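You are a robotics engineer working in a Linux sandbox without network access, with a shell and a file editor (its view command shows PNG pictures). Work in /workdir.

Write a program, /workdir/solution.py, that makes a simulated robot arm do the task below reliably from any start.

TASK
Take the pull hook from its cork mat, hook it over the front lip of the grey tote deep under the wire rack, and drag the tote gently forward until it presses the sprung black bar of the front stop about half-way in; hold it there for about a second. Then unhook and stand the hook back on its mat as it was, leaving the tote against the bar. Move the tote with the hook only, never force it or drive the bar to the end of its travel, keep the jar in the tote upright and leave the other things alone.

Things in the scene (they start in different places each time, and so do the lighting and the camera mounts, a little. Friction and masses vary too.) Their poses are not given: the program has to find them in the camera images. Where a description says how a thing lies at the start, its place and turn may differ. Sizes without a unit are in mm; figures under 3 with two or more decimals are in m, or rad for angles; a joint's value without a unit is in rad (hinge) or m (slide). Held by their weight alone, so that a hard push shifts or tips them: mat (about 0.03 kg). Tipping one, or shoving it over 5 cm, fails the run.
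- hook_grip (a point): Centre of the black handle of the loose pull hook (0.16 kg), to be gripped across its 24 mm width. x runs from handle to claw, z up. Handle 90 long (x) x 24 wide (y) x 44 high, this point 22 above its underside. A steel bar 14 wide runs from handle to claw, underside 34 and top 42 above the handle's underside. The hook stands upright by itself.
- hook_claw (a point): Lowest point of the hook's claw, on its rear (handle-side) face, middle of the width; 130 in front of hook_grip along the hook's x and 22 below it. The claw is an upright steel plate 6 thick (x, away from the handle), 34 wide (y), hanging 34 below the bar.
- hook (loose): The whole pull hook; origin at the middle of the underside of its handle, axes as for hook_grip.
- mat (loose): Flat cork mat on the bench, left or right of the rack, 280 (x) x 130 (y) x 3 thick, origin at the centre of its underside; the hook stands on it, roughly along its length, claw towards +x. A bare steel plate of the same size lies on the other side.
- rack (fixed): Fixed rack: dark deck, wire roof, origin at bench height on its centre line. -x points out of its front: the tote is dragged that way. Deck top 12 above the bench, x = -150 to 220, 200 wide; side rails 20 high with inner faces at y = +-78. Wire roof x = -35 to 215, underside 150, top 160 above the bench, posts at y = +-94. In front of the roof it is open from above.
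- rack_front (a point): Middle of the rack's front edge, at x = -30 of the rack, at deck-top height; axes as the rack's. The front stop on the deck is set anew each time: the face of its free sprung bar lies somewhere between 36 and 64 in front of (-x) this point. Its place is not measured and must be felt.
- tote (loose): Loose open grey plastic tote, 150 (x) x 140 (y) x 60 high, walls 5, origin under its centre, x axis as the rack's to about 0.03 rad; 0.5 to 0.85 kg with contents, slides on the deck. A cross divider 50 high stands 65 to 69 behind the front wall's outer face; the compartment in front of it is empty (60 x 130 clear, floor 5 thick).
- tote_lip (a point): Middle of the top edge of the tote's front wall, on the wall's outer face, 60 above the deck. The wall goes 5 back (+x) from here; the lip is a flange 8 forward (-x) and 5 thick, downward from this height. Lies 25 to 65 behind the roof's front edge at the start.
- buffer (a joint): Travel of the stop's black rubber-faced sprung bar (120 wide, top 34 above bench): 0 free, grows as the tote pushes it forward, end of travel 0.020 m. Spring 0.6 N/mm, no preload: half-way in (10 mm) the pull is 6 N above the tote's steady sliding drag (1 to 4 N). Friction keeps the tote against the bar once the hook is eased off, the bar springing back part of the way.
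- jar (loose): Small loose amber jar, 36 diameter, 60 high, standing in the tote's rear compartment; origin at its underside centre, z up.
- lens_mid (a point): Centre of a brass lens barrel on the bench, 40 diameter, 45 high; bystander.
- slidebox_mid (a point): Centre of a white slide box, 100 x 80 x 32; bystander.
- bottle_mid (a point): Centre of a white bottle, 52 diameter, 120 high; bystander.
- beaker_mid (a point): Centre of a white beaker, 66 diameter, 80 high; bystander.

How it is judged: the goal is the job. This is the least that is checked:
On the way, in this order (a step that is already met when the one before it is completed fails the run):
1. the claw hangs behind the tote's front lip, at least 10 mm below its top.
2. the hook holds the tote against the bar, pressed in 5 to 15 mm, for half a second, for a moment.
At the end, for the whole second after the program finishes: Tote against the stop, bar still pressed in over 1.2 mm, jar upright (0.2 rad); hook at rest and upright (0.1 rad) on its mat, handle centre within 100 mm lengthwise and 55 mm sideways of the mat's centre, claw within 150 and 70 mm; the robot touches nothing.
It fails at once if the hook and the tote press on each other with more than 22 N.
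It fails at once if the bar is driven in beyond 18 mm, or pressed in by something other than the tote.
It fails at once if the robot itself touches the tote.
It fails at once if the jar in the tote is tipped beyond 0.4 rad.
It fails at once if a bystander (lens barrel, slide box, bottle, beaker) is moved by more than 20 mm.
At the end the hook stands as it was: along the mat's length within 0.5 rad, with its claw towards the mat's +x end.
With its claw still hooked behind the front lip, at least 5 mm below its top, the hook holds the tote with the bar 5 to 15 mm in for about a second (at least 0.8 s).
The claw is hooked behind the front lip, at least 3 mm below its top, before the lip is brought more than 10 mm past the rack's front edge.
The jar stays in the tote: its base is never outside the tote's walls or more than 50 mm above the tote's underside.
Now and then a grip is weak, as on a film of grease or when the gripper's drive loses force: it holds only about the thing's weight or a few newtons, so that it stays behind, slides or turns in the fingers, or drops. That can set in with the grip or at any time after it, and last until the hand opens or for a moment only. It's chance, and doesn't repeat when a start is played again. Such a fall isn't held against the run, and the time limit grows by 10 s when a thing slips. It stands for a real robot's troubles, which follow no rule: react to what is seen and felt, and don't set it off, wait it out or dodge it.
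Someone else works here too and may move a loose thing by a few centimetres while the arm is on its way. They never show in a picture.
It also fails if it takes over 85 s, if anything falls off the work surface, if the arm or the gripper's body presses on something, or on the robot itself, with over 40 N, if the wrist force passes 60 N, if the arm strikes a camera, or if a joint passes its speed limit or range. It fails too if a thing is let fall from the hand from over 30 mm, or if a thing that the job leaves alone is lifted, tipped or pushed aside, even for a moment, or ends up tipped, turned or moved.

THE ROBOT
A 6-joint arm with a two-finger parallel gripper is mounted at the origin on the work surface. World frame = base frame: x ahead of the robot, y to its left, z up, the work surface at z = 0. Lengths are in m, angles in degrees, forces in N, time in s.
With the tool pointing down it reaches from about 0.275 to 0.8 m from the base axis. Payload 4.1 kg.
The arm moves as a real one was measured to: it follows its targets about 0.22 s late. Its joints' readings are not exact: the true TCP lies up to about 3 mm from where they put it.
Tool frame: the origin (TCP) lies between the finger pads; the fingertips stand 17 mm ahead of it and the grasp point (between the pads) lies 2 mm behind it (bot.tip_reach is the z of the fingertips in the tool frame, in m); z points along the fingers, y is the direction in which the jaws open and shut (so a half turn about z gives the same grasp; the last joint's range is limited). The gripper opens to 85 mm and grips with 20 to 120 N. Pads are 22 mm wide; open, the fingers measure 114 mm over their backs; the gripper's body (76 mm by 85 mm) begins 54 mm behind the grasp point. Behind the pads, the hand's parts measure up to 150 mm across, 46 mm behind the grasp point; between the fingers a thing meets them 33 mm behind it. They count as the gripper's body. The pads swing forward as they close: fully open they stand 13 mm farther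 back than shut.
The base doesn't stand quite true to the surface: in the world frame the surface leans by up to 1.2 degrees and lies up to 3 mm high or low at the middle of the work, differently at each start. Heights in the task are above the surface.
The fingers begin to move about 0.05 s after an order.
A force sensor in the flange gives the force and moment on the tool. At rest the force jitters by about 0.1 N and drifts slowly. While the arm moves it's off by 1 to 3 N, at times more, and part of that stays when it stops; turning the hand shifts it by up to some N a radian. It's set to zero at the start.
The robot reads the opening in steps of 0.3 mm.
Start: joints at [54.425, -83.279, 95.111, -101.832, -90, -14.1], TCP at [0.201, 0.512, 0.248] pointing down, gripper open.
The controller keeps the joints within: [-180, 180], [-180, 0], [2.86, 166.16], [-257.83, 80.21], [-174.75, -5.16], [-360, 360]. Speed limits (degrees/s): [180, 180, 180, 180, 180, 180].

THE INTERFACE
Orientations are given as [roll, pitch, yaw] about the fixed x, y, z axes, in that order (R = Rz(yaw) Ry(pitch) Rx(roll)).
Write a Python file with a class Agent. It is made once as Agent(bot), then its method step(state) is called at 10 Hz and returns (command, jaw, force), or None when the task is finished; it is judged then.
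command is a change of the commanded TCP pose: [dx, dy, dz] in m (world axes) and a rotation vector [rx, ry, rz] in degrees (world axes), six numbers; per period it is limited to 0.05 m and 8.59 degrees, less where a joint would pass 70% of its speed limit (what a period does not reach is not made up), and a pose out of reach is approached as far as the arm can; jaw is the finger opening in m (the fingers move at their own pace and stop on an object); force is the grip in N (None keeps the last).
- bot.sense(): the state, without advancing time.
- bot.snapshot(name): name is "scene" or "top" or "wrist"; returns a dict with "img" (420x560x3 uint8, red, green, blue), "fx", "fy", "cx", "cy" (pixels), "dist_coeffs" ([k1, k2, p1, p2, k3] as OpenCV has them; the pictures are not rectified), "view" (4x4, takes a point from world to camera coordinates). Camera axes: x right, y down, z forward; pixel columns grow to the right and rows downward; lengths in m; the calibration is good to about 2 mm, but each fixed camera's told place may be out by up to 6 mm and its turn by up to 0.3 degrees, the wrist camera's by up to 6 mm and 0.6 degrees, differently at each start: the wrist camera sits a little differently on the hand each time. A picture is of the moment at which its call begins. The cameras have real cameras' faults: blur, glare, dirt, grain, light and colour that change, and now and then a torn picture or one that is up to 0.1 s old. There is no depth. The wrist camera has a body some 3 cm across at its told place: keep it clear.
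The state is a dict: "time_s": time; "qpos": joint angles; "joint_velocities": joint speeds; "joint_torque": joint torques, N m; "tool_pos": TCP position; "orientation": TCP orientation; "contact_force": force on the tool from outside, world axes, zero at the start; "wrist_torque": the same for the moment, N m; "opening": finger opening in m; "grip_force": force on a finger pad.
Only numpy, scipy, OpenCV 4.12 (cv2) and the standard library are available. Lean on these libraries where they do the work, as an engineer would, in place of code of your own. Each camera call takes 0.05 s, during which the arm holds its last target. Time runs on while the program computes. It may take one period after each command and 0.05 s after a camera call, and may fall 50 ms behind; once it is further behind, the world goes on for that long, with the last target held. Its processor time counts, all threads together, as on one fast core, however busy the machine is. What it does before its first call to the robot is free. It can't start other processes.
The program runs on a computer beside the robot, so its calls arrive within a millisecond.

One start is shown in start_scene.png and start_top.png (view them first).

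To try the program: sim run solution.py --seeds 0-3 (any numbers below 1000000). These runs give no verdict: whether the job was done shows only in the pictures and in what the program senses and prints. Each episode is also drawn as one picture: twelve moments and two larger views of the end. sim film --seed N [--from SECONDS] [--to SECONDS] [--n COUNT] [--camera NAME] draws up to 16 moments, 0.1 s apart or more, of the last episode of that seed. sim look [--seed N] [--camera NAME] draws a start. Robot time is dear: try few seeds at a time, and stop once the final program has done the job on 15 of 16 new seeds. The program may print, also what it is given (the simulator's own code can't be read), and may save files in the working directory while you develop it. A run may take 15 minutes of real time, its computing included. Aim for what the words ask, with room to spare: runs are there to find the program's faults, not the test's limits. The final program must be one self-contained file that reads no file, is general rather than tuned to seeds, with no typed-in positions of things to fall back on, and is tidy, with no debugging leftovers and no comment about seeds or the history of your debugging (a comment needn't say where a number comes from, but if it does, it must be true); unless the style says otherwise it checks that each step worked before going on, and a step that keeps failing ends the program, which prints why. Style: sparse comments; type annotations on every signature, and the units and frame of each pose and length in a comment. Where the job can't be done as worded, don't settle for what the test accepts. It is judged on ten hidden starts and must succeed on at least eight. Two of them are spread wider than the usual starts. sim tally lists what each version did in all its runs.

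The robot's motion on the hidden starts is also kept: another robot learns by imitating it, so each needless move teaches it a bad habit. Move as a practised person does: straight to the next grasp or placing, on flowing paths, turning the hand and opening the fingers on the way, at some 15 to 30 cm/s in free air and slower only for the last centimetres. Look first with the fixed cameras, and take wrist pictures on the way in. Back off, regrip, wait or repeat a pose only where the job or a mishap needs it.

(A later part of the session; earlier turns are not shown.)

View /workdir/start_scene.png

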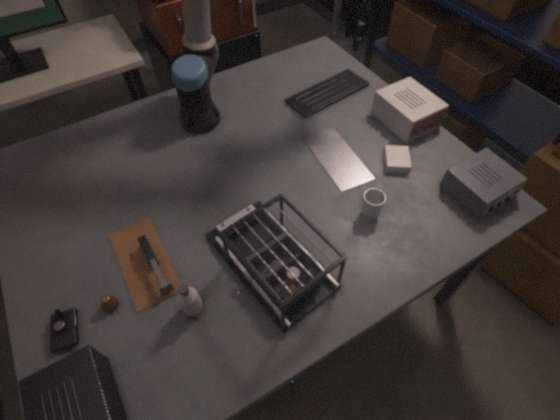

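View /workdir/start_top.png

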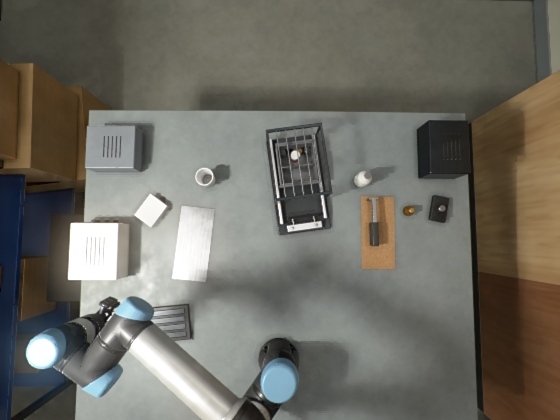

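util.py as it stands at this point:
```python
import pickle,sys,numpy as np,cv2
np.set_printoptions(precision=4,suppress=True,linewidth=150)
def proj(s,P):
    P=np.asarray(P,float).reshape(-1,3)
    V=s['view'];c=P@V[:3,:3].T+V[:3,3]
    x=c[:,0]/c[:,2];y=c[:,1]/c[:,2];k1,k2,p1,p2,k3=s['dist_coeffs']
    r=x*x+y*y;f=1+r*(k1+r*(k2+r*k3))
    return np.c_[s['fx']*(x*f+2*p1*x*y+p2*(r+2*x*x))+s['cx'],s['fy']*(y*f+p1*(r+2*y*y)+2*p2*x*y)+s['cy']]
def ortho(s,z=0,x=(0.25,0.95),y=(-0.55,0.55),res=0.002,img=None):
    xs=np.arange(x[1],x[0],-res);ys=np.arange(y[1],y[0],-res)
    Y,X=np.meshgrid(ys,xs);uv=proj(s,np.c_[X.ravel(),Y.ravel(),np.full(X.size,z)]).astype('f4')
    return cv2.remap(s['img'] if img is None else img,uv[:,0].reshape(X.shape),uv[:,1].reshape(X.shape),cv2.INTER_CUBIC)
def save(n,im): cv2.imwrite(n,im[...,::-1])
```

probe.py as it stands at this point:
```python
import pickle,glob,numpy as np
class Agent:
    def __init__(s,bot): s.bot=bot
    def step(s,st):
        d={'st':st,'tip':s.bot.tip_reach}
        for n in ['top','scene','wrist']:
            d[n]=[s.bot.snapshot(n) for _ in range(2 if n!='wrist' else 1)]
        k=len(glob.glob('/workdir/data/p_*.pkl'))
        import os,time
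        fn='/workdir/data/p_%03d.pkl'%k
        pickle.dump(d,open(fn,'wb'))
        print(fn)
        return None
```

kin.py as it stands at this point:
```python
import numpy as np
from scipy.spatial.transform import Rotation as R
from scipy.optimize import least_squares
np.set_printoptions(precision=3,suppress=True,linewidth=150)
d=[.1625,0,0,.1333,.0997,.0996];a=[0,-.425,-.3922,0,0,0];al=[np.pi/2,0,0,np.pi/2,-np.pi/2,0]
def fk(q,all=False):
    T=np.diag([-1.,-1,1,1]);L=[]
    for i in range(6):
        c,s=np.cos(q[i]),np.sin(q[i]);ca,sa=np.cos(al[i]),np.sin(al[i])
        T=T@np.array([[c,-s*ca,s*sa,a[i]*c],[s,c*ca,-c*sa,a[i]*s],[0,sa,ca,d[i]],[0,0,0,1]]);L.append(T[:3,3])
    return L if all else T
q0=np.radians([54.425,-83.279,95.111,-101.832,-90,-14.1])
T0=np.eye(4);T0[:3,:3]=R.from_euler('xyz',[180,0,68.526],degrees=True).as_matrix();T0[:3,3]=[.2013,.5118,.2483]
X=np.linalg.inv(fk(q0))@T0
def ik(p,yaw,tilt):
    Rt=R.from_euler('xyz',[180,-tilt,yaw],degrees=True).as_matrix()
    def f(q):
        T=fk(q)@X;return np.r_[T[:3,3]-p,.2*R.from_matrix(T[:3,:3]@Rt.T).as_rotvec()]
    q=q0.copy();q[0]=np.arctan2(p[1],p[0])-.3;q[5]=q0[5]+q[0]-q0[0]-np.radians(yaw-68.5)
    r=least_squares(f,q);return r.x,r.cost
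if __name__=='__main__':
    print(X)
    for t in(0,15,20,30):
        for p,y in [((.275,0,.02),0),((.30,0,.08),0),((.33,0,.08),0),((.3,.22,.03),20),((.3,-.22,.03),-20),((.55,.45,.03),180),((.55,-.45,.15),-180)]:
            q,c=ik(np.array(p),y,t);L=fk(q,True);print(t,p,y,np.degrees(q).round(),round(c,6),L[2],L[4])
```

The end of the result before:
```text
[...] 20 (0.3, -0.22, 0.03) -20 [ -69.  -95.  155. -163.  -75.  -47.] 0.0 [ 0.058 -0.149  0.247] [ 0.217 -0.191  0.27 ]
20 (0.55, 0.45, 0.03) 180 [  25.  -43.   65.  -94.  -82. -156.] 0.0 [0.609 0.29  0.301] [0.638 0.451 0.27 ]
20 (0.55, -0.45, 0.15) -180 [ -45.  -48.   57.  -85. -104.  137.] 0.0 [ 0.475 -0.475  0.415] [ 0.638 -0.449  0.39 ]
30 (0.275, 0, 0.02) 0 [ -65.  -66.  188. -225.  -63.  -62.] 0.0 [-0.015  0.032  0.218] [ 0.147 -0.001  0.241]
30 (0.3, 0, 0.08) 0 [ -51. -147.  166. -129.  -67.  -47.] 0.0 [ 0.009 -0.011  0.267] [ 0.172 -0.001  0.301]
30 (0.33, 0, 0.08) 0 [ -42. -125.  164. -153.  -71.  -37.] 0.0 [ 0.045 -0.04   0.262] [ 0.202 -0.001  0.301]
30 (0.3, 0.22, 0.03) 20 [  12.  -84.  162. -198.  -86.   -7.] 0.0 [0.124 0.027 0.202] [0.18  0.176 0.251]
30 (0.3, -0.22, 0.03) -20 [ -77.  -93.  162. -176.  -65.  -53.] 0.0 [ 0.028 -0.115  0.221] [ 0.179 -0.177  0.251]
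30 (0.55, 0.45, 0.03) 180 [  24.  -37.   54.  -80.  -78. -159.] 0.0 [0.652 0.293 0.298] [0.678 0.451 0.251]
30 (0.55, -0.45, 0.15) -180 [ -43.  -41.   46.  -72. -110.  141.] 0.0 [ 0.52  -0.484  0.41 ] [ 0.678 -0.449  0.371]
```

```bash
cd /workdir; cat > coarse.py <<'E'
from util import *
import time
def rect_search(feat,boxes,yaws,res):
    best=(-1e9,)
    r=int(max(np.hypot(max(abs(b[0]),abs(b[1])),b[2]) for b in boxes)/res)+1
    g=np.arange(r,-r-1,-1)*res;Y,X=np.meshgrid(g,g)
    f=cv2.copyMakeBorder(feat.astype('f4'),r,r,r,r,cv2.BORDER_REPLICATE)
    for a in yaws:
        x=X*np.cos(a)+Y*np.sin(a);y=-X*np.sin(a)+Y*np.cos(a);k=np.zeros(X.shape,'f4')
        for x0,x1,hw,w in boxes:
            m=np.clip(np.minimum(x-x0,x1-x)/res+.5,0,1)*np.clip((hw-abs(y))/res+.5,0,1);k+=w*m/m.sum()
        _,v,_,l=cv2.minMaxLoc(cv2.matchTemplate(f,k,cv2.TM_CCORR))
        if v>best[0]:best=(v,l,a)
    return best
def coarse(s):
    X=(.15,.95);Y=(-.62,.62);res=.005
    im=cv2.GaussianBlur(s['img'],(0,0),.7)
    o=ortho(s,0,X,Y,res,im).astype('f4')+4
    ch=np.log(o[...,0]/o[...,2]);L=np.log(o.mean(2))
    ch=np.clip(ch-np.median(ch),0,.3)
    v,l,a=rect_search(ch,[(-.14,.14,.065,3),(-.16,.16,.085,-3)],np.radians(np.arange(-30,31,4)),res)
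    mat=(X[1]-l[1]*res,Y[1]-l[0]*res,a,v)
    v,l,a=rect_search(-L,[(-.15,.22,.1,3),(-.175,.245,.125,-3)],np.radians(np.arange(-24,25,3)),res)
    rack=(X[1]-l[1]*res,Y[1]-l[0]*res,a,v)
    X=(mat[0]-.2,mat[0]+.2);Y=(mat[1]-.14,mat[1]+.14);res=.003
    o=ortho(s,.04,X,Y,res,im).astype('f4')+4
    L=np.log(o.mean(2));ch=np.log(o[...,0]/o[...,2])
    v,l,a=rect_search(-L-ch,[(-.045,.045,.013,2),(-.06,.06,.028,-2)],mat[2]+np.radians(np.arange(-40,41,4)),res)
    h=np.array([X[1]-l[1]*res,Y[1]-l[0]*res]);sc=[]
    for sg in(1,-1):
        t=np.linspace(.055,.12,12)*sg;P=np.c_[h[0]+t*np.cos(a),h[1]+t*np.sin(a)]
        sc.append(ch[((X[1]-P[:,0])/res).round().astype(int).clip(0,ch.shape[0]-1),((Y[1]-P[:,1])/res).round().astype(int).clip(0,ch.shape[1]-1)].mean())
    return mat,rack,(h[0],h[1],a+(0 if sc[0]<sc[1] else np.pi),v),sc
if __name__=='__main__':
  for i in range(14):
    d=pickle.load(open('data/p_%03d.pkl'%i,'rb'));t=time.time();r=coarse(d['top'][0]);print(i,*[np.array(x).round(3) for x in r],round(time.time()-t,3))
E
python3 coarse.py
cat > explore.py <<'E'
import sys;sys.path.insert(0,'/workdir')
E
python3 - <<'E'
src=open('/workdir/util.py').read()+open('/workdir/coarse.py').read().replace('from util import *','').split("if __name__")[0]+'''
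from scipy.spatial.transform import Rotation as R
def rot(p): return R.from_euler('xyz',[np.pi,-p[4],p[3]])
class Agent:
    def __init__(s,bot): s.bot=bot;s.g=None;s.log=[];s.pics=[]
    def step(s,st):
        s.st=st;s.log.append(st)
        if s.g is None: s.p=np.r_[st['tool_pos'],np.radians(st['orientation'][2]),0];s.g=s.run()
        try: p=next(s.g)
        except StopIteration:
            fn='/workdir/data/e_%d.pkl'%int(s.key*1e5);pickle.dump((s.log,s.pics),open(fn,'wb'));print(fn);return None
        c=np.r_[p[:3]-s.p[:3],(rot(p)*rot(s.p).inv()).as_rotvec(degrees=True)];s.p=p;return c,.085,None
    def snap(s,n,tag): st=s.bot.sense();x=s.bot.snapshot(n);x['st']=st;x['tag']=tag;x['name']=n;s.pics.append(x);return x
    def go(s,p,T,wait=4,snap=()):
        a=s.p.copy();n=int(T*10)
        for i in range(1,n+1):
            u=i/n
            if n-i in snap:s.snap('wrist','mv')
            yield a+(np.array(p)-a)*u**3*(10-15*u+6*u*u)
        for i in range(wait): yield s.p
    def run(s):
        t=s.snap('top','top');s.key=t['view'][2,3];s.snap('wrist','start');mat,rack,h,_=coarse(t);tl=np.radians(15)
        yaw=(h[2]+np.pi/2)%(2*np.pi)-np.pi/2
        yield from s.go([h[0]+.015*np.cos(yaw),h[1]+.015*np.sin(yaw),.15,yaw,tl],3.5,snap=(12,8,4));s.snap('wrist','h150')
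        yield from s.go(np.r_[s.p[:2],.09,s.p[3:]],.8);s.snap('wrist','h90')
        yield from s.go(np.r_[s.p[:2],.16,s.p[3:]],.8,0)
        c,n=np.cos(rack[2]),np.sin(rack[2])
        yield from s.go([rack[0]-.17*c,rack[1]-.17*n,.16,rack[2],tl],4);s.snap('wrist','r1');s.snap('top','r1')
        yield from s.go([rack[0]-.12*c,rack[1]-.12*n,.12,rack[2],tl],1);s.snap('wrist','r2')
        yield from s.go([rack[0]-.14*c,rack[1]-.14*n,.26,rack[2],tl+.1],1.2);s.snap('wrist','r3')
'''
open('/workdir/explore.py','w').write(src)
E
sim run explore.py --seeds 0-2
```

```text
0 [ 0.42   0.235 -0.035  0.214] [ 0.61  -0.035  0.157  0.272] [ 0.392  0.234 -0.175  0.93 ] [-0.027  0.277] 0.108
1 [ 0.41  -0.345 -0.035  0.22 ] [ 0.655 -0.185 -0.209  0.37 ] [ 0.466 -0.355  3.107  0.689] [0.232 0.024] 0.074
2 [ 0.375 -0.335 -0.035  0.229] [ 0.635 -0.085  0.     0.424] [ 0.455 -0.318  0.314  0.958] [0.092 0.094] 0.074
3 [ 0.455  0.44  -0.105  0.203] [ 0.68   0.045 -0.157  0.415] [ 0.394  0.448 -0.175  0.92 ] [0.002 0.221] 0.076
4 [0.54  0.26  0.035 0.234] [ 0.715 -0.03  -0.157  0.326] [0.479 0.286 0.105 0.907] [0.068 0.297] 0.074
5 [ 0.365 -0.255 -0.105  0.228] [ 0.605  0.07  -0.105  0.359] [ 0.352 -0.277  0.314  0.716] [-0.033  0.022] 0.073
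6 [ 0.47  -0.3    0.175  0.233] [ 0.615  0.015 -0.157  0.489] [ 0.451 -0.28  -0.244  0.959] [0.085 0.599] 0.07
7 [ 0.32  -0.315 -0.035  0.218] [ 0.705 -0.025  0.     0.369] [ 0.4   -0.304  3.386  0.881] [0.167 0.061] 0.071
8 [0.465 0.285 0.105 0.181] [0.645 0.015 0.    0.33 ] [0.434 0.257 0.384 0.503] [0.017 0.316] 0.074
9 [0.48  0.315 0.035 0.224] [0.68  0.085 0.105 0.442] [0.407 0.332 0.105 0.973] [0.028 0.096] 0.074
10 [ 0.475 -0.295  0.035  0.151] [ 0.64  -0.08  -0.052  0.21 ] [ 0.492 -0.275  3.595  0.627] [0.344 0.001] 0.071
11 [ 0.42  -0.325  0.105  0.217] [ 0.68  -0.07  -0.105  0.351] [ 0.458 -0.317  3.176  0.897] [0.392 0.029] 0.073
12 [ 0.4   -0.22  -0.105  0.224] [ 0.665  0.13  -0.105  0.355] [ 0.378 -0.209 -0.105  0.885] [0.065 0.488] 0.078
13 [ 0.41   0.37  -0.035  0.211] [ 0.635  0.06  -0.105  0.333] [ 0.391  0.336 -0.105  0.595] [0.37  0.396] 0.077
seed 0: ran (15.15 s)
  peaks (forces smoothed over 0.04 s; joint_speed as a share of its limit): {'wrist_N': 1.56, 'joint_speed': 0.69}
  printed:
    /workdir/data/e_124600.pkl
seed 1: ran (15.15 s)
  peaks (forces smoothed over 0.04 s; joint_speed as a share of its limit): {'wrist_N': 0.61, 'joint_speed': 0.17}
  printed:
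    /workdir/data/e_127077.pkl
seed 2: ran (15.15 s)
  peaks (forces smoothed over 0.04 s; joint_speed as a share of its limit): {'wrist_N': 0.6, 'joint_speed': 0.19}
  printed:
    /workdir/data/e_126744.pkl
seed 0 drawn, picture: /workdir/pics/film_17_0.png
seed 1 drawn, picture: /workdir/pics/film_17_1.png
seed 2 drawn, picture: /workdir/pics/film_17_2.png
3 run
```

```bash
cd /workdir; python3 - <<'E'
from util import *
rows=[]
for f in ['124600','127077','126744']:
    log,p=pickle.load(open(f'data/e_{f}.pkl','rb'))
    print(np.abs([s['joint_velocities'] for s in log]).max(0))
    rows.append(np.hstack([x['img'] for x in p if x['tag'] in('h150','h90','r2') and x['name']=='wrist']))
    rows.append(np.hstack([x['img'] for x in p if x['tag'] in('r1','r3')]))
save('pics/a.png',np.vstack(rows[:4]));save('pics/b.png',np.vstack(rows[4:]))
log,p=pickle.load(open(f'data/e_127077.pkl','rb'))
for s in log[::3]:print(round(s['time_s'],2),s['tool_pos'],s['contact_force'].round(2),s['wrist_torque'].round(3))
E
```

View /workdir/pics/a.png

```text
[ 74.4429  36.8462  32.6206  30.0698  18.8985 124.7276]
[23.832  22.2195 19.4135 27.2959  8.3915 31.2961]
[22.7004 19.9883 11.636  19.781   7.9827 33.2557]
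0.0 [0.2013 0.5118 0.2483] [0. 0. 0.] [0.007 0.005 0.003]
0.4 [0.2015 0.5116 0.2482] [0.28 0.28 0.12] [ 0.012  0.002 -0.   ]
0.7 [0.2044 0.5077 0.2468] [-0.21  0.37 -0.76] [0.011 0.02  0.002]
1.0 [0.2138 0.4949 0.2424] [-0.57 -0.08  1.14] [0.01  0.027 0.009]
1.3 [0.2317 0.4709 0.234 ] [-1.36  0.06  1.6 ] [-0.027  0.053  0.006]
1.6 [0.2572 0.4365 0.2219] [-2.34  1.05 -1.21] [-0.07   0.092  0.007]
1.9 [0.2879 0.3948 0.2072] [-1.77 -0.29  0.82] [-0.104  0.157 -0.004]
2.2 [0.3204 0.3505 0.1916] [-2.44  0.15 -1.57] [-0.1    0.24  -0.021]
2.55 [0.3526 0.3061 0.1761] [-4.52  0.25 -0.96] [-0.054  0.323 -0.009]
2.9 [0.3789 0.2698 0.1633] [-5.98  0.6  -0.78] [-0.014  0.381 -0.025]
3.2 [0.3942 0.2488 0.1561] [-4.67  0.48 -1.16] [ 0.019  0.393 -0.037]
3.55 [0.4037 0.2356 0.1515] [-5.45  1.31 -1.2 ] [ 0.061  0.42  -0.026]
3.85 [0.4064 0.2319 0.1502] [-5.99  1.38 -1.15] [ 0.076  0.441 -0.034]
4.15 [0.4067 0.2314 0.15  ] [-6.08  1.11 -0.81] [ 0.089  0.436 -0.036]
4.5 [0.4069 0.2314 0.1469] [-5.61  0.69  0.57] [ 0.069  0.414 -0.05 ]
4.8 [0.4071 0.2315 0.1196] [-5.6   0.87  0.02] [ 0.08   0.416 -0.028]
5.1 [0.4068 0.2314 0.0942] [-5.62  1.32 -0.89] [ 0.066  0.429 -0.027]
5.4 [0.4068 0.2314 0.0903] [-5.94  0.51 -0.19] [ 0.084  0.424 -0.027]
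5.75 [0.4067 0.2314 0.0936] [-5.64  1.31 -1.41] [ 0.082  0.452 -0.029]
6.05 [0.4072 0.2315 0.1252] [-5.31 -0.06 -0.03] [ 0.085  0.435 -0.035]
6.35 [0.4071 0.2315 0.155 ] [-6.48  0.2  -1.07] [ 0.079  0.419 -0.038]
6.65 [0.4069 0.2308 0.1597] [-5.54  0.99 -0.74] [ 0.09   0.435 -0.03 ]
6.95 [0.4074 0.2262 0.16  ] [-6.28  1.35 -0.39] [ 0.088  0.435 -0.027]
7.25 [0.4089 0.2139 0.16  ] [-6.47  0.79 -1.04] [ 0.093  0.436 -0.028]
7.55 [0.4116 0.1925 0.16  ] [-6.19  0.02 -0.73] [ 0.074  0.441 -0.027]
7.85 [0.4153 0.1624 0.16  ] [-6.49  1.43 -0.65] [ 0.059  0.429 -0.023]
8.15 [0.4198 0.1258 0.16  ] [-5.2  -0.08 -0.46] [ 0.043  0.435 -0.012]
8.45 [0.4247 0.0856 0.16  ] [-4.55  0.55 -1.04] [ 0.004  0.43  -0.02 ]
8.75 [0.4295 0.0454 0.16  ] [-4.9   0.22 -0.58] [-0.012  0.436 -0.027]
9.05 [0.4339 0.0086 0.16  ] [-4.02  0.   -0.78] [-0.036  0.429 -0.018]
9.35 [ 0.4375 -0.0217  0.16  ] [-5.3  -0.67 -0.53] [-0.062  0.419 -0.019]
9.65 [ 0.44   -0.0434  0.16  ] [-4.37 -0.69 -0.47] [-0.057  0.424 -0.021]
9.95 [ 0.4414 -0.056   0.16  ] [-4.89 -0.49 -1.13] [-0.075  0.433 -0.018]
10.25 [ 0.442  -0.0608  0.16  ] [-4.51 -0.44 -0.78] [-0.064  0.424 -0.017]
10.55 [ 0.4421 -0.0615  0.16  ] [-4.27 -0.01 -0.46] [-0.068  0.428 -0.018]
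10.95 [ 0.4424 -0.0615  0.1598] [-4.56  0.13 -0.35] [-0.068  0.442 -0.013]
11.25 [ 0.4518 -0.0602  0.1524] [-4.72 -0.17 -0.14] [-0.072  0.464 -0.017]
11.55 [ 0.4749 -0.0566  0.1337] [-4.77 -0.53  0.14] [-0.063  0.4   -0.011]
11.85 [ 0.4892 -0.0542  0.1218] [-5.   -0.99  0.13] [-0.059  0.401 -0.024]
12.15 [ 0.4913 -0.0538  0.1201] [-4.81 -0.63 -0.61] [-0.066  0.423 -0.023]
12.5 [ 0.4911 -0.0538  0.1225] [-5.04 -0.05 -0.34] [-0.07   0.423 -0.011]
12.8 [ 0.4872 -0.0547  0.152 ] [-4.32 -0.48 -1.27] [-0.075  0.483 -0.006]
13.1 [ 0.4796 -0.0562  0.2095] [-5.72  0.44 -0.51] [-0.081  0.521 -0.022]
13.4 [ 0.4734 -0.0569  0.2507] [-5.04 -1.06 -0.58] [-0.081  0.556 -0.032]
13.7 [ 0.4719 -0.0569  0.2593] [-5.   -0.34 -1.65] [-0.084  0.589 -0.012]
```

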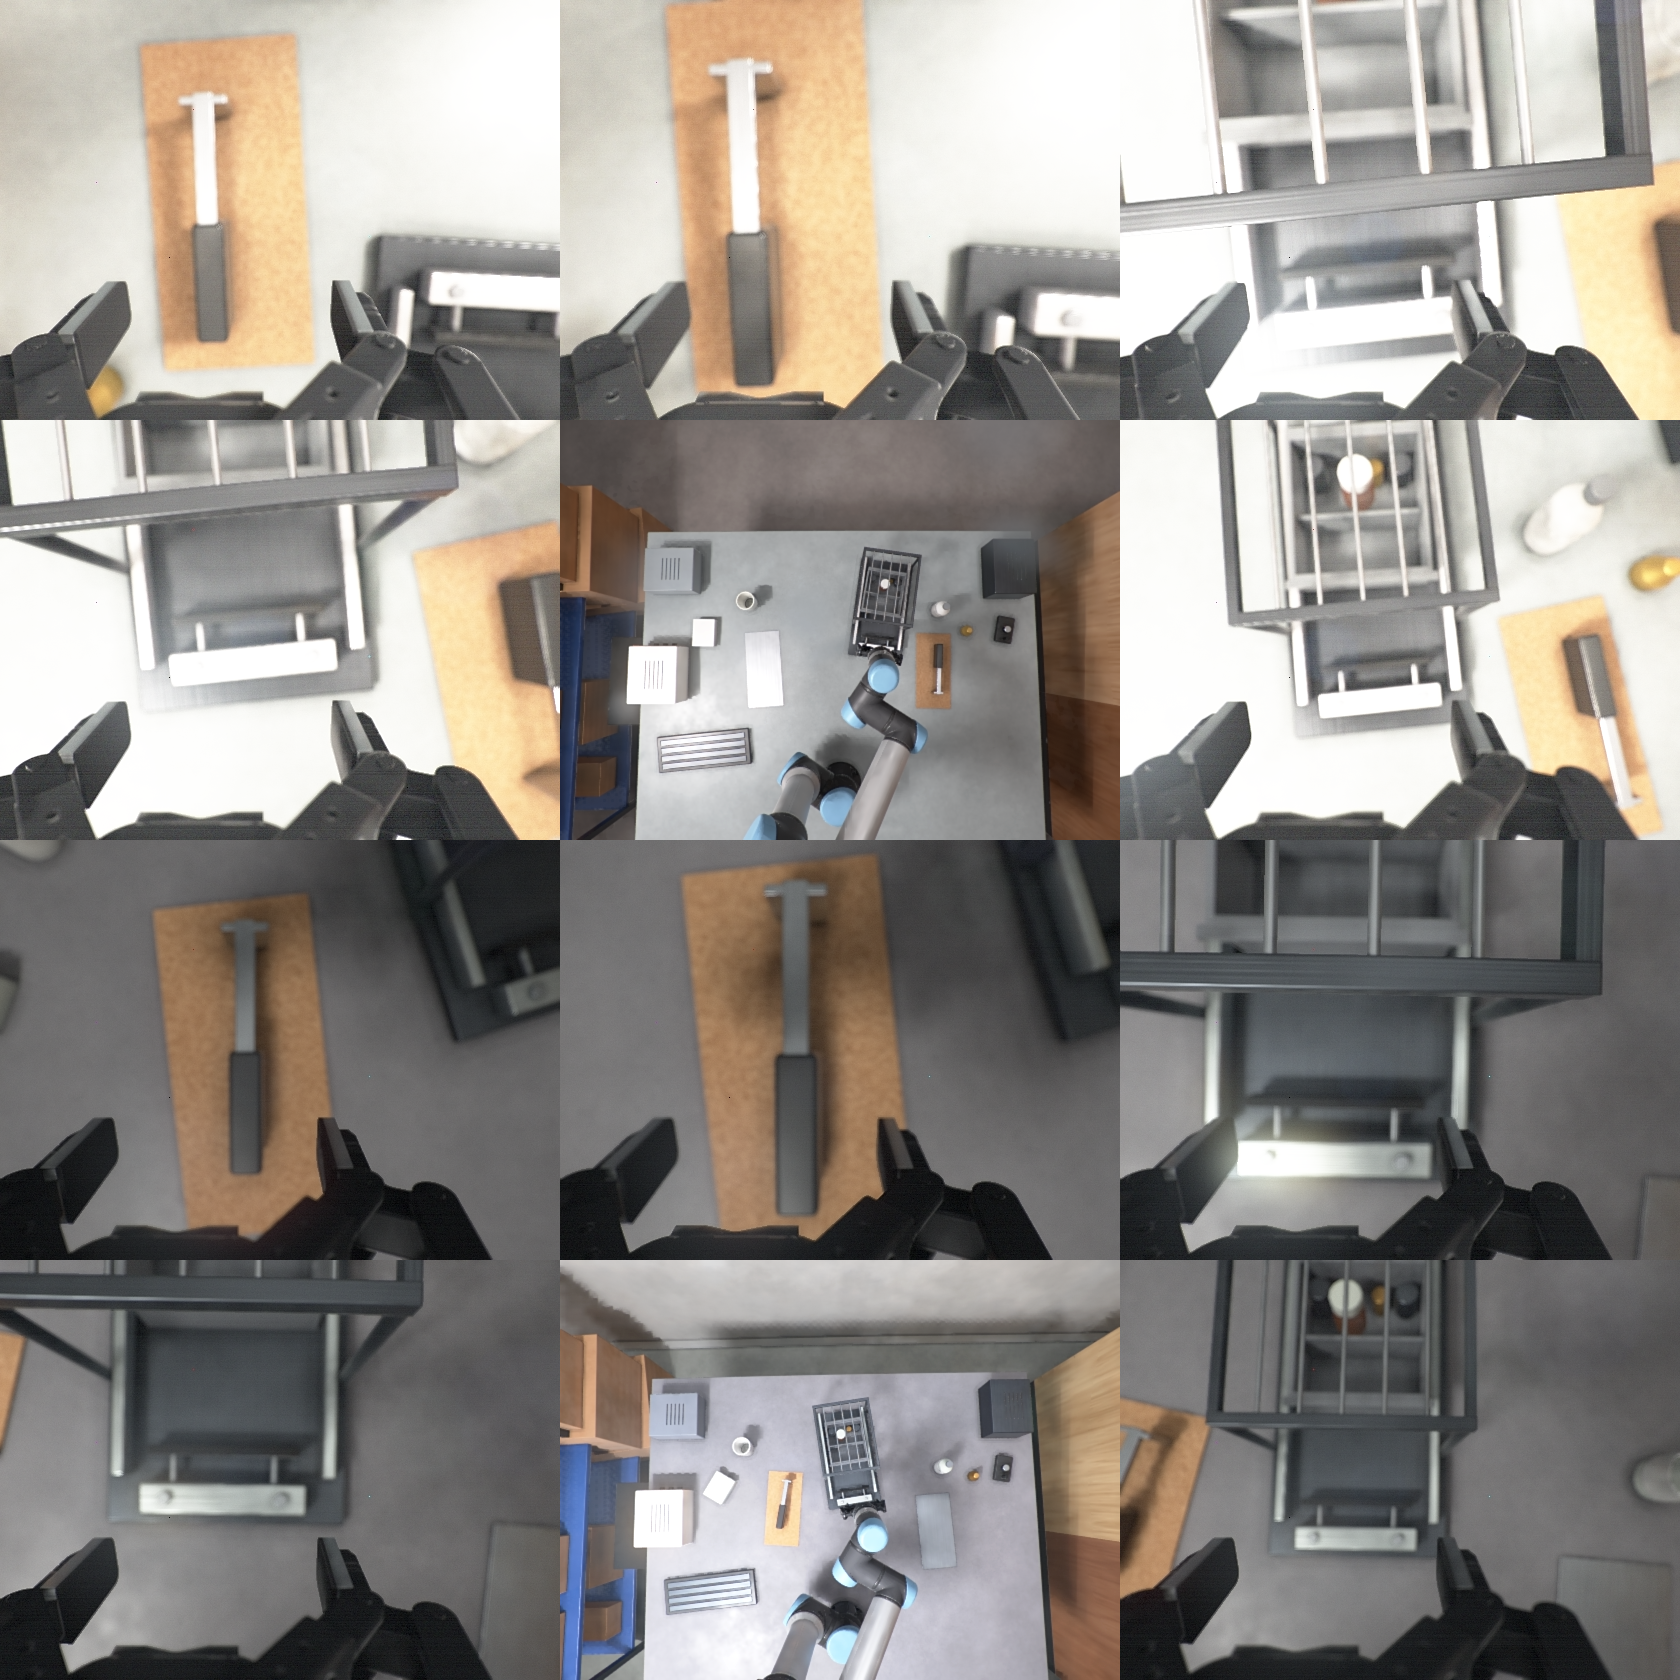

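```bash
cd /workdir; cat > vis.py <<'E'
from __future__ import annotations
import itertools
import cv2
import numpy as np
from scipy.spatial.transform import Rotation

Array = np.ndarray

def pose(x: float = 0, y: float = 0, z: float = 0, yaw: float = 0) -> Array:
    T = np.eye(4)
    T[:3, :3] = Rotation.from_euler("z", yaw).as_matrix()
    T[:3, 3] = x, y, z
    return T

def nudge(T: Array, d: Array) -> Array:
    D = np.eye(4)
    D[:3, :3] = cv2.Rodrigues(np.asarray(d[3:], float))[0]
    D[:3, 3] = d[:3]
    return T @ D

def apply(T: Array, p: Array) -> Array:
    return np.asarray(p) @ T[:3, :3].T + T[:3, 3]

class Picture:
    def __init__(self, shot: dict, shift=np.zeros(3)) -> None:
        self.rgb = shot["img"]
        self.tone = np.sqrt(cv2.GaussianBlur(self.rgb.astype(np.float32), (0, 0), 0.9) + 4)
        self.f = np.array([shot["fx"], shot["fy"]])
        self.c = np.array([shot["cx"], shot["cy"]])
        self.dist = shot["dist_coeffs"]
        self.view = np.array(shot["view"])
        self.view[:3, 3] -= shift
        self.blind = None

    def project(self, p, T=np.eye(4)):
        q = apply(self.view @ T, p)
        z = np.maximum(q[..., 2], 1e-3)
        x, y = np.clip(q[..., 0] / z, -1.2, 1.2), np.clip(q[..., 1] / z, -1.0, 1.0)
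        k1, k2, p1, p2, k3 = self.dist
        r = x * x + y * y
        g = 1 + r * (k1 + r * (k2 + r * k3))
        u = x * g + 2 * p1 * x * y + p2 * (r + 2 * x * x)
        v = y * g + 2 * p2 * x * y + p1 * (r + 2 * y * y)
        return np.stack([u, v], -1) * self.f + self.c

    def sample(self, uv):
        uv = uv.astype(np.float32)
        return cv2.remap(self.tone, uv, None, cv2.INTER_LINEAR, borderMode=cv2.BORDER_REPLICATE)

class Shape:
    def __init__(self, parts, spacing):
        self.boxes = np.array([np.reshape(b, (3, 2)).T for _, b in parts], float) / 1000
        rows = []
        for k,((kind, _), box) in enumerate(zip(parts, self.boxes)):
            for axis, i, j in itertools.product(range(3), (0, 1), (0, 1)):
                a, b = [m for m in range(3) if m != axis]
                if kind == "hides" or (kind == "top" and (b != 2 or j == 0)):
                    continue
                length = box[1, axis] - box[0, axis]
                n = max(2, round(length / spacing))
                for s in (np.arange(n) + 0.5) / n:
                    p = np.zeros(3)
                    p[[axis, a, b]] = box[0, axis] + s * length, box[i, a], box[j, b]
                    e = np.eye(3)
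                    rows.append(np.r_[p, e[axis], e[a] * (2 * i - 1), e[b] * (2 * j - 1), kind == "top", k*100+axis*10+i*2+j])
        rows = np.array(rows)
        self.p, self.along, self.n1, self.n2 = np.split(rows[:, :12], 4, axis=1)
        self.top = rows[:, 12] > 0
        self.id=rows[:,13].astype(int)

    def edges(self, pic, T):
        eye = np.linalg.inv(pic.view @ T)[:3, 3]
        ray = eye - self.p
        outline = (ray * self.n1).sum(1) * (ray * self.n2).sum(1) < 0
        uv = pic.project(self.p, T)
        k = np.flatnonzero((outline | self.top) & (uv > 4).all(1) & (uv < (555, 415)).all(1))
        start = self.p[k] + 5e-4 * (self.n1[k] + self.n2[k])
        t = (self.boxes[None] - start[:, None, None]) / (ray[k, None, None] + 1e-9)
        near, far = t.min(2).max(2), t.max(2).min(2)
        k = k[~((near < far) & (far > 0)).any(1)]
        if pic.blind is not None:
            k = k[pic.blind[uv[k, 1].astype(int), uv[k, 0].astype(int)] == 0]
        d = pic.project(self.p[k] + 1e-3 * self.along[k], T) - uv[k]
        size = np.linalg.norm(d, axis=1)
        normal = np.c_[-d[:, 1], d[:, 0]] / (size[:, None] + 1e-9)
        self.k=k
        return self.p[k], uv[k], normal

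def edge_strength(pic, uv, normal, reach):
    s = np.arange(-reach - 1, reach + 2)
    side = normal[:, None, ::-1] * (1, -1)
    line = uv[:, None] + s[:, None] * normal[:, None]
    tone = sum(pic.sample(line + o * side) for o in (-1.5, 0, 1.5)) / 3
    return np.linalg.norm(tone[:, 2:] - tone[:, :-2], axis=2)

def nearest_edges(pic,uv,normal,reach):
    g = edge_strength(pic, uv, normal, reach+1)
    s = np.arange(-reach, reach + 1)
    mid=g[:,1:-1]
    peak = (mid >= g[:, :-2]) & (mid > g[:, 2:])
    score = mid * peak * np.exp(-0.5 * (s / (0.7 * reach)) ** 2)
    i = score.argmax(1)
    row = np.arange(len(i))
    a, b, c = g[row, i], g[row, i + 1], g[row, i + 2]
    offset = s[i] + np.clip(0.5 * (a - c) / np.minimum(a - 2 * b + c, -1e-6), -0.5, 0.5)
    return offset, np.clip((b * peak[row,i] - 0.2) / 0.6, 0, 1)

def fit(shape, pic, T0, sigma, reaches=(8,5,3,3), start=None):
    sigma=np.asarray(sigma,float)
    d = np.zeros(6) if start is None else start.copy()
    for reach in reaches:
        T = nudge(T0, d)
        p, uv, normal = shape.edges(pic, T)
        if len(p) < 8:
            return T0, 0.0
        offset, weight = nearest_edges(pic,uv,normal,reach)
        J = np.stack([((pic.project(p, nudge(T0, d + 1e-4 * e)) - uv) * normal).sum(1) / 1e-4 for e in np.eye(6)], 1)
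        step = np.zeros(6)
        for scale in (reach, reach/2, reach/3, reach/4):
            w = weight / (1 + ((offset - J @ step) / scale) ** 2) ** 2 / 4
            H = J.T @ (w[:, None] * J) + np.diag(sigma ** -2)
            step = np.linalg.solve(H, J.T @ (w * offset) - d / sigma ** 2)
        d += step
    shape.res=offset-J@step;shape.w=weight
    return nudge(T0, d), float(np.mean(weight * (abs(offset - J @ step) < 1.2)))

def search(shape,pic,T0,moves):
    p,uv,normal=shape.edges(pic,T0)
    reach=30
    g=edge_strength(pic,uv,normal,reach); g=np.minimum(g,1.5)
    J = np.stack([((pic.project(p, nudge(T0, 1e-4 * e)) - uv) * normal).sum(1) / 1e-4 for e in np.eye(6)], 1)
    i=np.clip(np.rint(moves@J.T).astype(int)+reach,0,2*reach)
    sc=g[np.arange(len(p)),i].mean(1)
    return moves[sc.argmax()]
def grid(*axes): return np.stack(np.meshgrid(*axes,indexing='ij'),-1).reshape(-1,6)

def draw(pic,items,k=2,gam=.7):
    im=cv2.resize((255*(pic.rgb/255)**gam).astype('u1'),None,fx=k,fy=k,interpolation=cv2.INTER_CUBIC)
    for sh,T in items:
        _,uv,_=sh.edges(pic,T)
        for u in uv: cv2.circle(im,tuple(np.rint((u+.5)*k-.5).astype(int).tolist()),1,(255,0,0),-1)
    return im
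E
cat > t1.py <<'E'
from util import *;from vis import *;from coarse import coarse
RACK=Shape([('outline',(-150,220,-100,100,0,12)),('outline',(-35,-23,-100,100,150,160)),('outline',(203,215,-100,100,150,160)),
 ('outline',(-35,215,88,100,150,160)),('outline',(-35,215,-100,-88,150,160)),
 ('top',(-120,215,78,88,12,32)),('top',(-120,215,-88,-78,12,32)),('top',(-140,-116,-66,66,12,34))],.008)
ims=[]
for f in ['124600','127077','126744']:
    log,p=pickle.load(open(f'data/e_{f}.pkl','rb'))
    _,r,_,_=coarse(p[0]);pic=Picture(p[0]);T=pose(r[0],r[1],0,r[2]);a=np.arange(-.03,.031,.003)
    d=search(RACK,pic,T,grid(a,a,[0],[0],[0],np.arange(-.12,.121,.02)));T,q=fit(RACK,pic,nudge(T,d),[.02,.02,.005,.01,.01,.1],(3,3,2));print(T[:3,3],q)
    row=[draw(pic,[(RACK,T)],6)[600:1440,1400:2300]]
    for x in p:
        if x['name']=='wrist' and x['tag'] in('r1','r2','r3'):
            pic=Picture(x);a=np.arange(-.016,.017,.002);d=search(RACK,pic,T,grid(a,a,[-.008,-.004,0,.004,.008],[0],[0],[-.01,0,.01]))
            T2,q=fit(RACK,pic,T,[.02,.02,.01,.02,.02,.1],(5,3,3),d);print(x['tag'],T2[:3,3],Rotation.from_matrix(T2[:3,:3]).as_euler('xyz',degrees=True),q)
            print({int(i):round(float(np.median(RACK.res[RACK.id[RACK.k]==i])),1) for i in set(RACK.id[RACK.k])})
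            if x['tag']=='r2':row.append(draw(pic,[(RACK,T2)]))
    ims.append(np.hstack(row))
save('pics/a.png',np.vstack(ims[:2]))
E
python3 t1.py
```

View /workdir/pics/a.png

```text
[ 0.6373 -0.1515  0.0028] 0.7169860005378723
r1 [ 0.6486 -0.1546  0.003 ] [ 0.394  -0.3881 -8.4116] 0.49139469861984253
{1: -1.2, 3: -0.2, 611: 1.0, 711: 0.9, 713: 0.6, 11: -0.3, 110: 1.8, 703: -1.2, 501: 1.3, 503: -0.6, 601: 0.8, 603: -0.1, 701: -0.8, 511: -1.4}
r2 [ 0.6438 -0.1539  0.0017] [ 0.8528 -0.3322 -7.8917] 0.37090185284614563
{1: -0.5, 3: 0.4, 11: -0.2, 401: 0.2, 410: 0.4, 420: -1.3, 701: 0.4, 703: -0.8, 711: 0.0, 713: 0.6, 601: 2.1, 603: -0.4, 611: 0.7, 101: 0.2, 110: 0.3, 113: -0.8, 501: 0.4, 503: -0.7, 120: -1.3, 511: 0.2}
r3 [ 0.6483 -0.1539  0.0038] [-0.3656 -0.1694 -8.2555] 0.5556972026824951
{1: -1.1, 3: 0.5, 11: -0.3, 401: 0.0, 402: -0.4, 410: 2.2, 420: -0.9, 300: -0.1, 303: -1.2, 310: -0.1, 701: -2.3, 703: -0.9, 321: -2.8, 711: 0.6, 713: -0.9, 601: 0.2, 603: -0.3, 611: 0.8, 101: 0.5, 103: -2.3, 110: 0.5, 113: 0.2, 501: 1.3, 503: -0.5, 120: -0.9, 121: -2.8, 511: 0.7}
[ 0.5726 -0.0201 -0.    ] 0.8294984698295593
r1 [ 0.5747 -0.0228  0.0003] [0.15   0.4083 7.9724] 0.53235924243927
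{1: -1.4, 3: -0.6, 11: -0.9, 401: -3.3, 402: -0.6, 410: -0.9, 420: -0.6, 701: -1.6, 703: 1.0, 711: 0.5, 713: -0.1, 601: 0.1, 603: 0.1, 611: -1.4, 101: -3.1, 110: -1.1, 113: -0.1, 501: -0.2, 503: 0.3, 120: -0.6, 511: -0.6}
r2 [ 0.5754 -0.0229  0.0001] [-0.2056  0.1555  7.8895] 0.4815593361854553
{1: 0.1, 3: 0.2, 11: 1.1, 401: -1.1, 402: 1.2, 410: -1.0, 420: 1.6, 701: -1.0, 703: 0.8, 711: -0.0, 713: -0.8, 601: 0.5, 603: 0.2, 611: 0.5, 101: 0.1, 110: -1.4, 113: 0.0, 501: -0.5, 503: -0.4, 120: 1.6, 511: 0.2}
r3 [ 0.573  -0.0217 -0.0042] [0.3058 0.9833 7.8658] 0.6139955520629883
{1: 0.4, 3: -0.3, 11: -0.4, 401: -0.2, 402: -1.2, 410: 1.8, 420: -2.3, 300: 1.0, 303: 0.8, 310: 0.3, 701: 0.5, 703: 1.1, 321: -0.4, 711: 0.2, 713: 0.5, 601: 1.7, 603: -0.3, 611: -2.0, 101: 0.0, 103: -0.1, 110: 1.4, 113: -0.2, 501: 2.9, 503: -0.1, 120: -2.3, 121: -0.4, 511: -1.7}
[ 0.6534  0.0739 -0.0026] 0.6194008588790894
r1 [ 0.6353  0.0763 -0.0021] [ 0.5143  0.3922 -7.3907] 0.45781129598617554
{1: -0.3, 3: 1.8, 11: -1.4, 401: 0.1, 402: -1.2, 410: 1.2, 420: -3.3, 701: 0.3, 703: 2.0, 711: 0.1, 713: -0.5, 601: 1.6, 603: -0.3, 611: 1.2, 101: -0.1, 110: -0.1, 113: -0.8, 501: 0.2, 503: -1.1, 120: -3.3, 511: 0.9}
r2 [ 0.6357  0.0771 -0.0016] [ 0.8179  0.2573 -7.1941] 0.4849134385585785
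{1: -1.8, 3: 0.5, 11: -0.2, 401: 0.1, 402: -3.4, 411: -0.8, 421: 0.2, 701: -0.1, 703: 2.6, 711: -0.0, 713: 0.6, 601: 0.1, 603: 0.2, 611: -2.9, 101: 0.0, 111: 0.1, 113: 0.4, 501: -0.6, 503: -0.6, 511: -0.8}
r3 [ 0.6351  0.0763 -0.001 ] [ 0.1687  0.7571 -7.3777] 0.5849007964134216
{1: -0.2, 3: 0.1, 11: 0.3, 401: 0.1, 402: -0.2, 410: 1.1, 420: -0.2, 300: -2.7, 303: -2.9, 310: -0.1, 701: 0.3, 703: 1.9, 321: -0.4, 711: -0.2, 713: -0.0, 601: 1.6, 603: -0.3, 611: 0.7, 101: -0.2, 103: -1.9, 110: 0.1, 113: 0.5, 501: 0.7, 503: 0.0, 120: -0.2, 121: -0.4, 511: 0.5}
```

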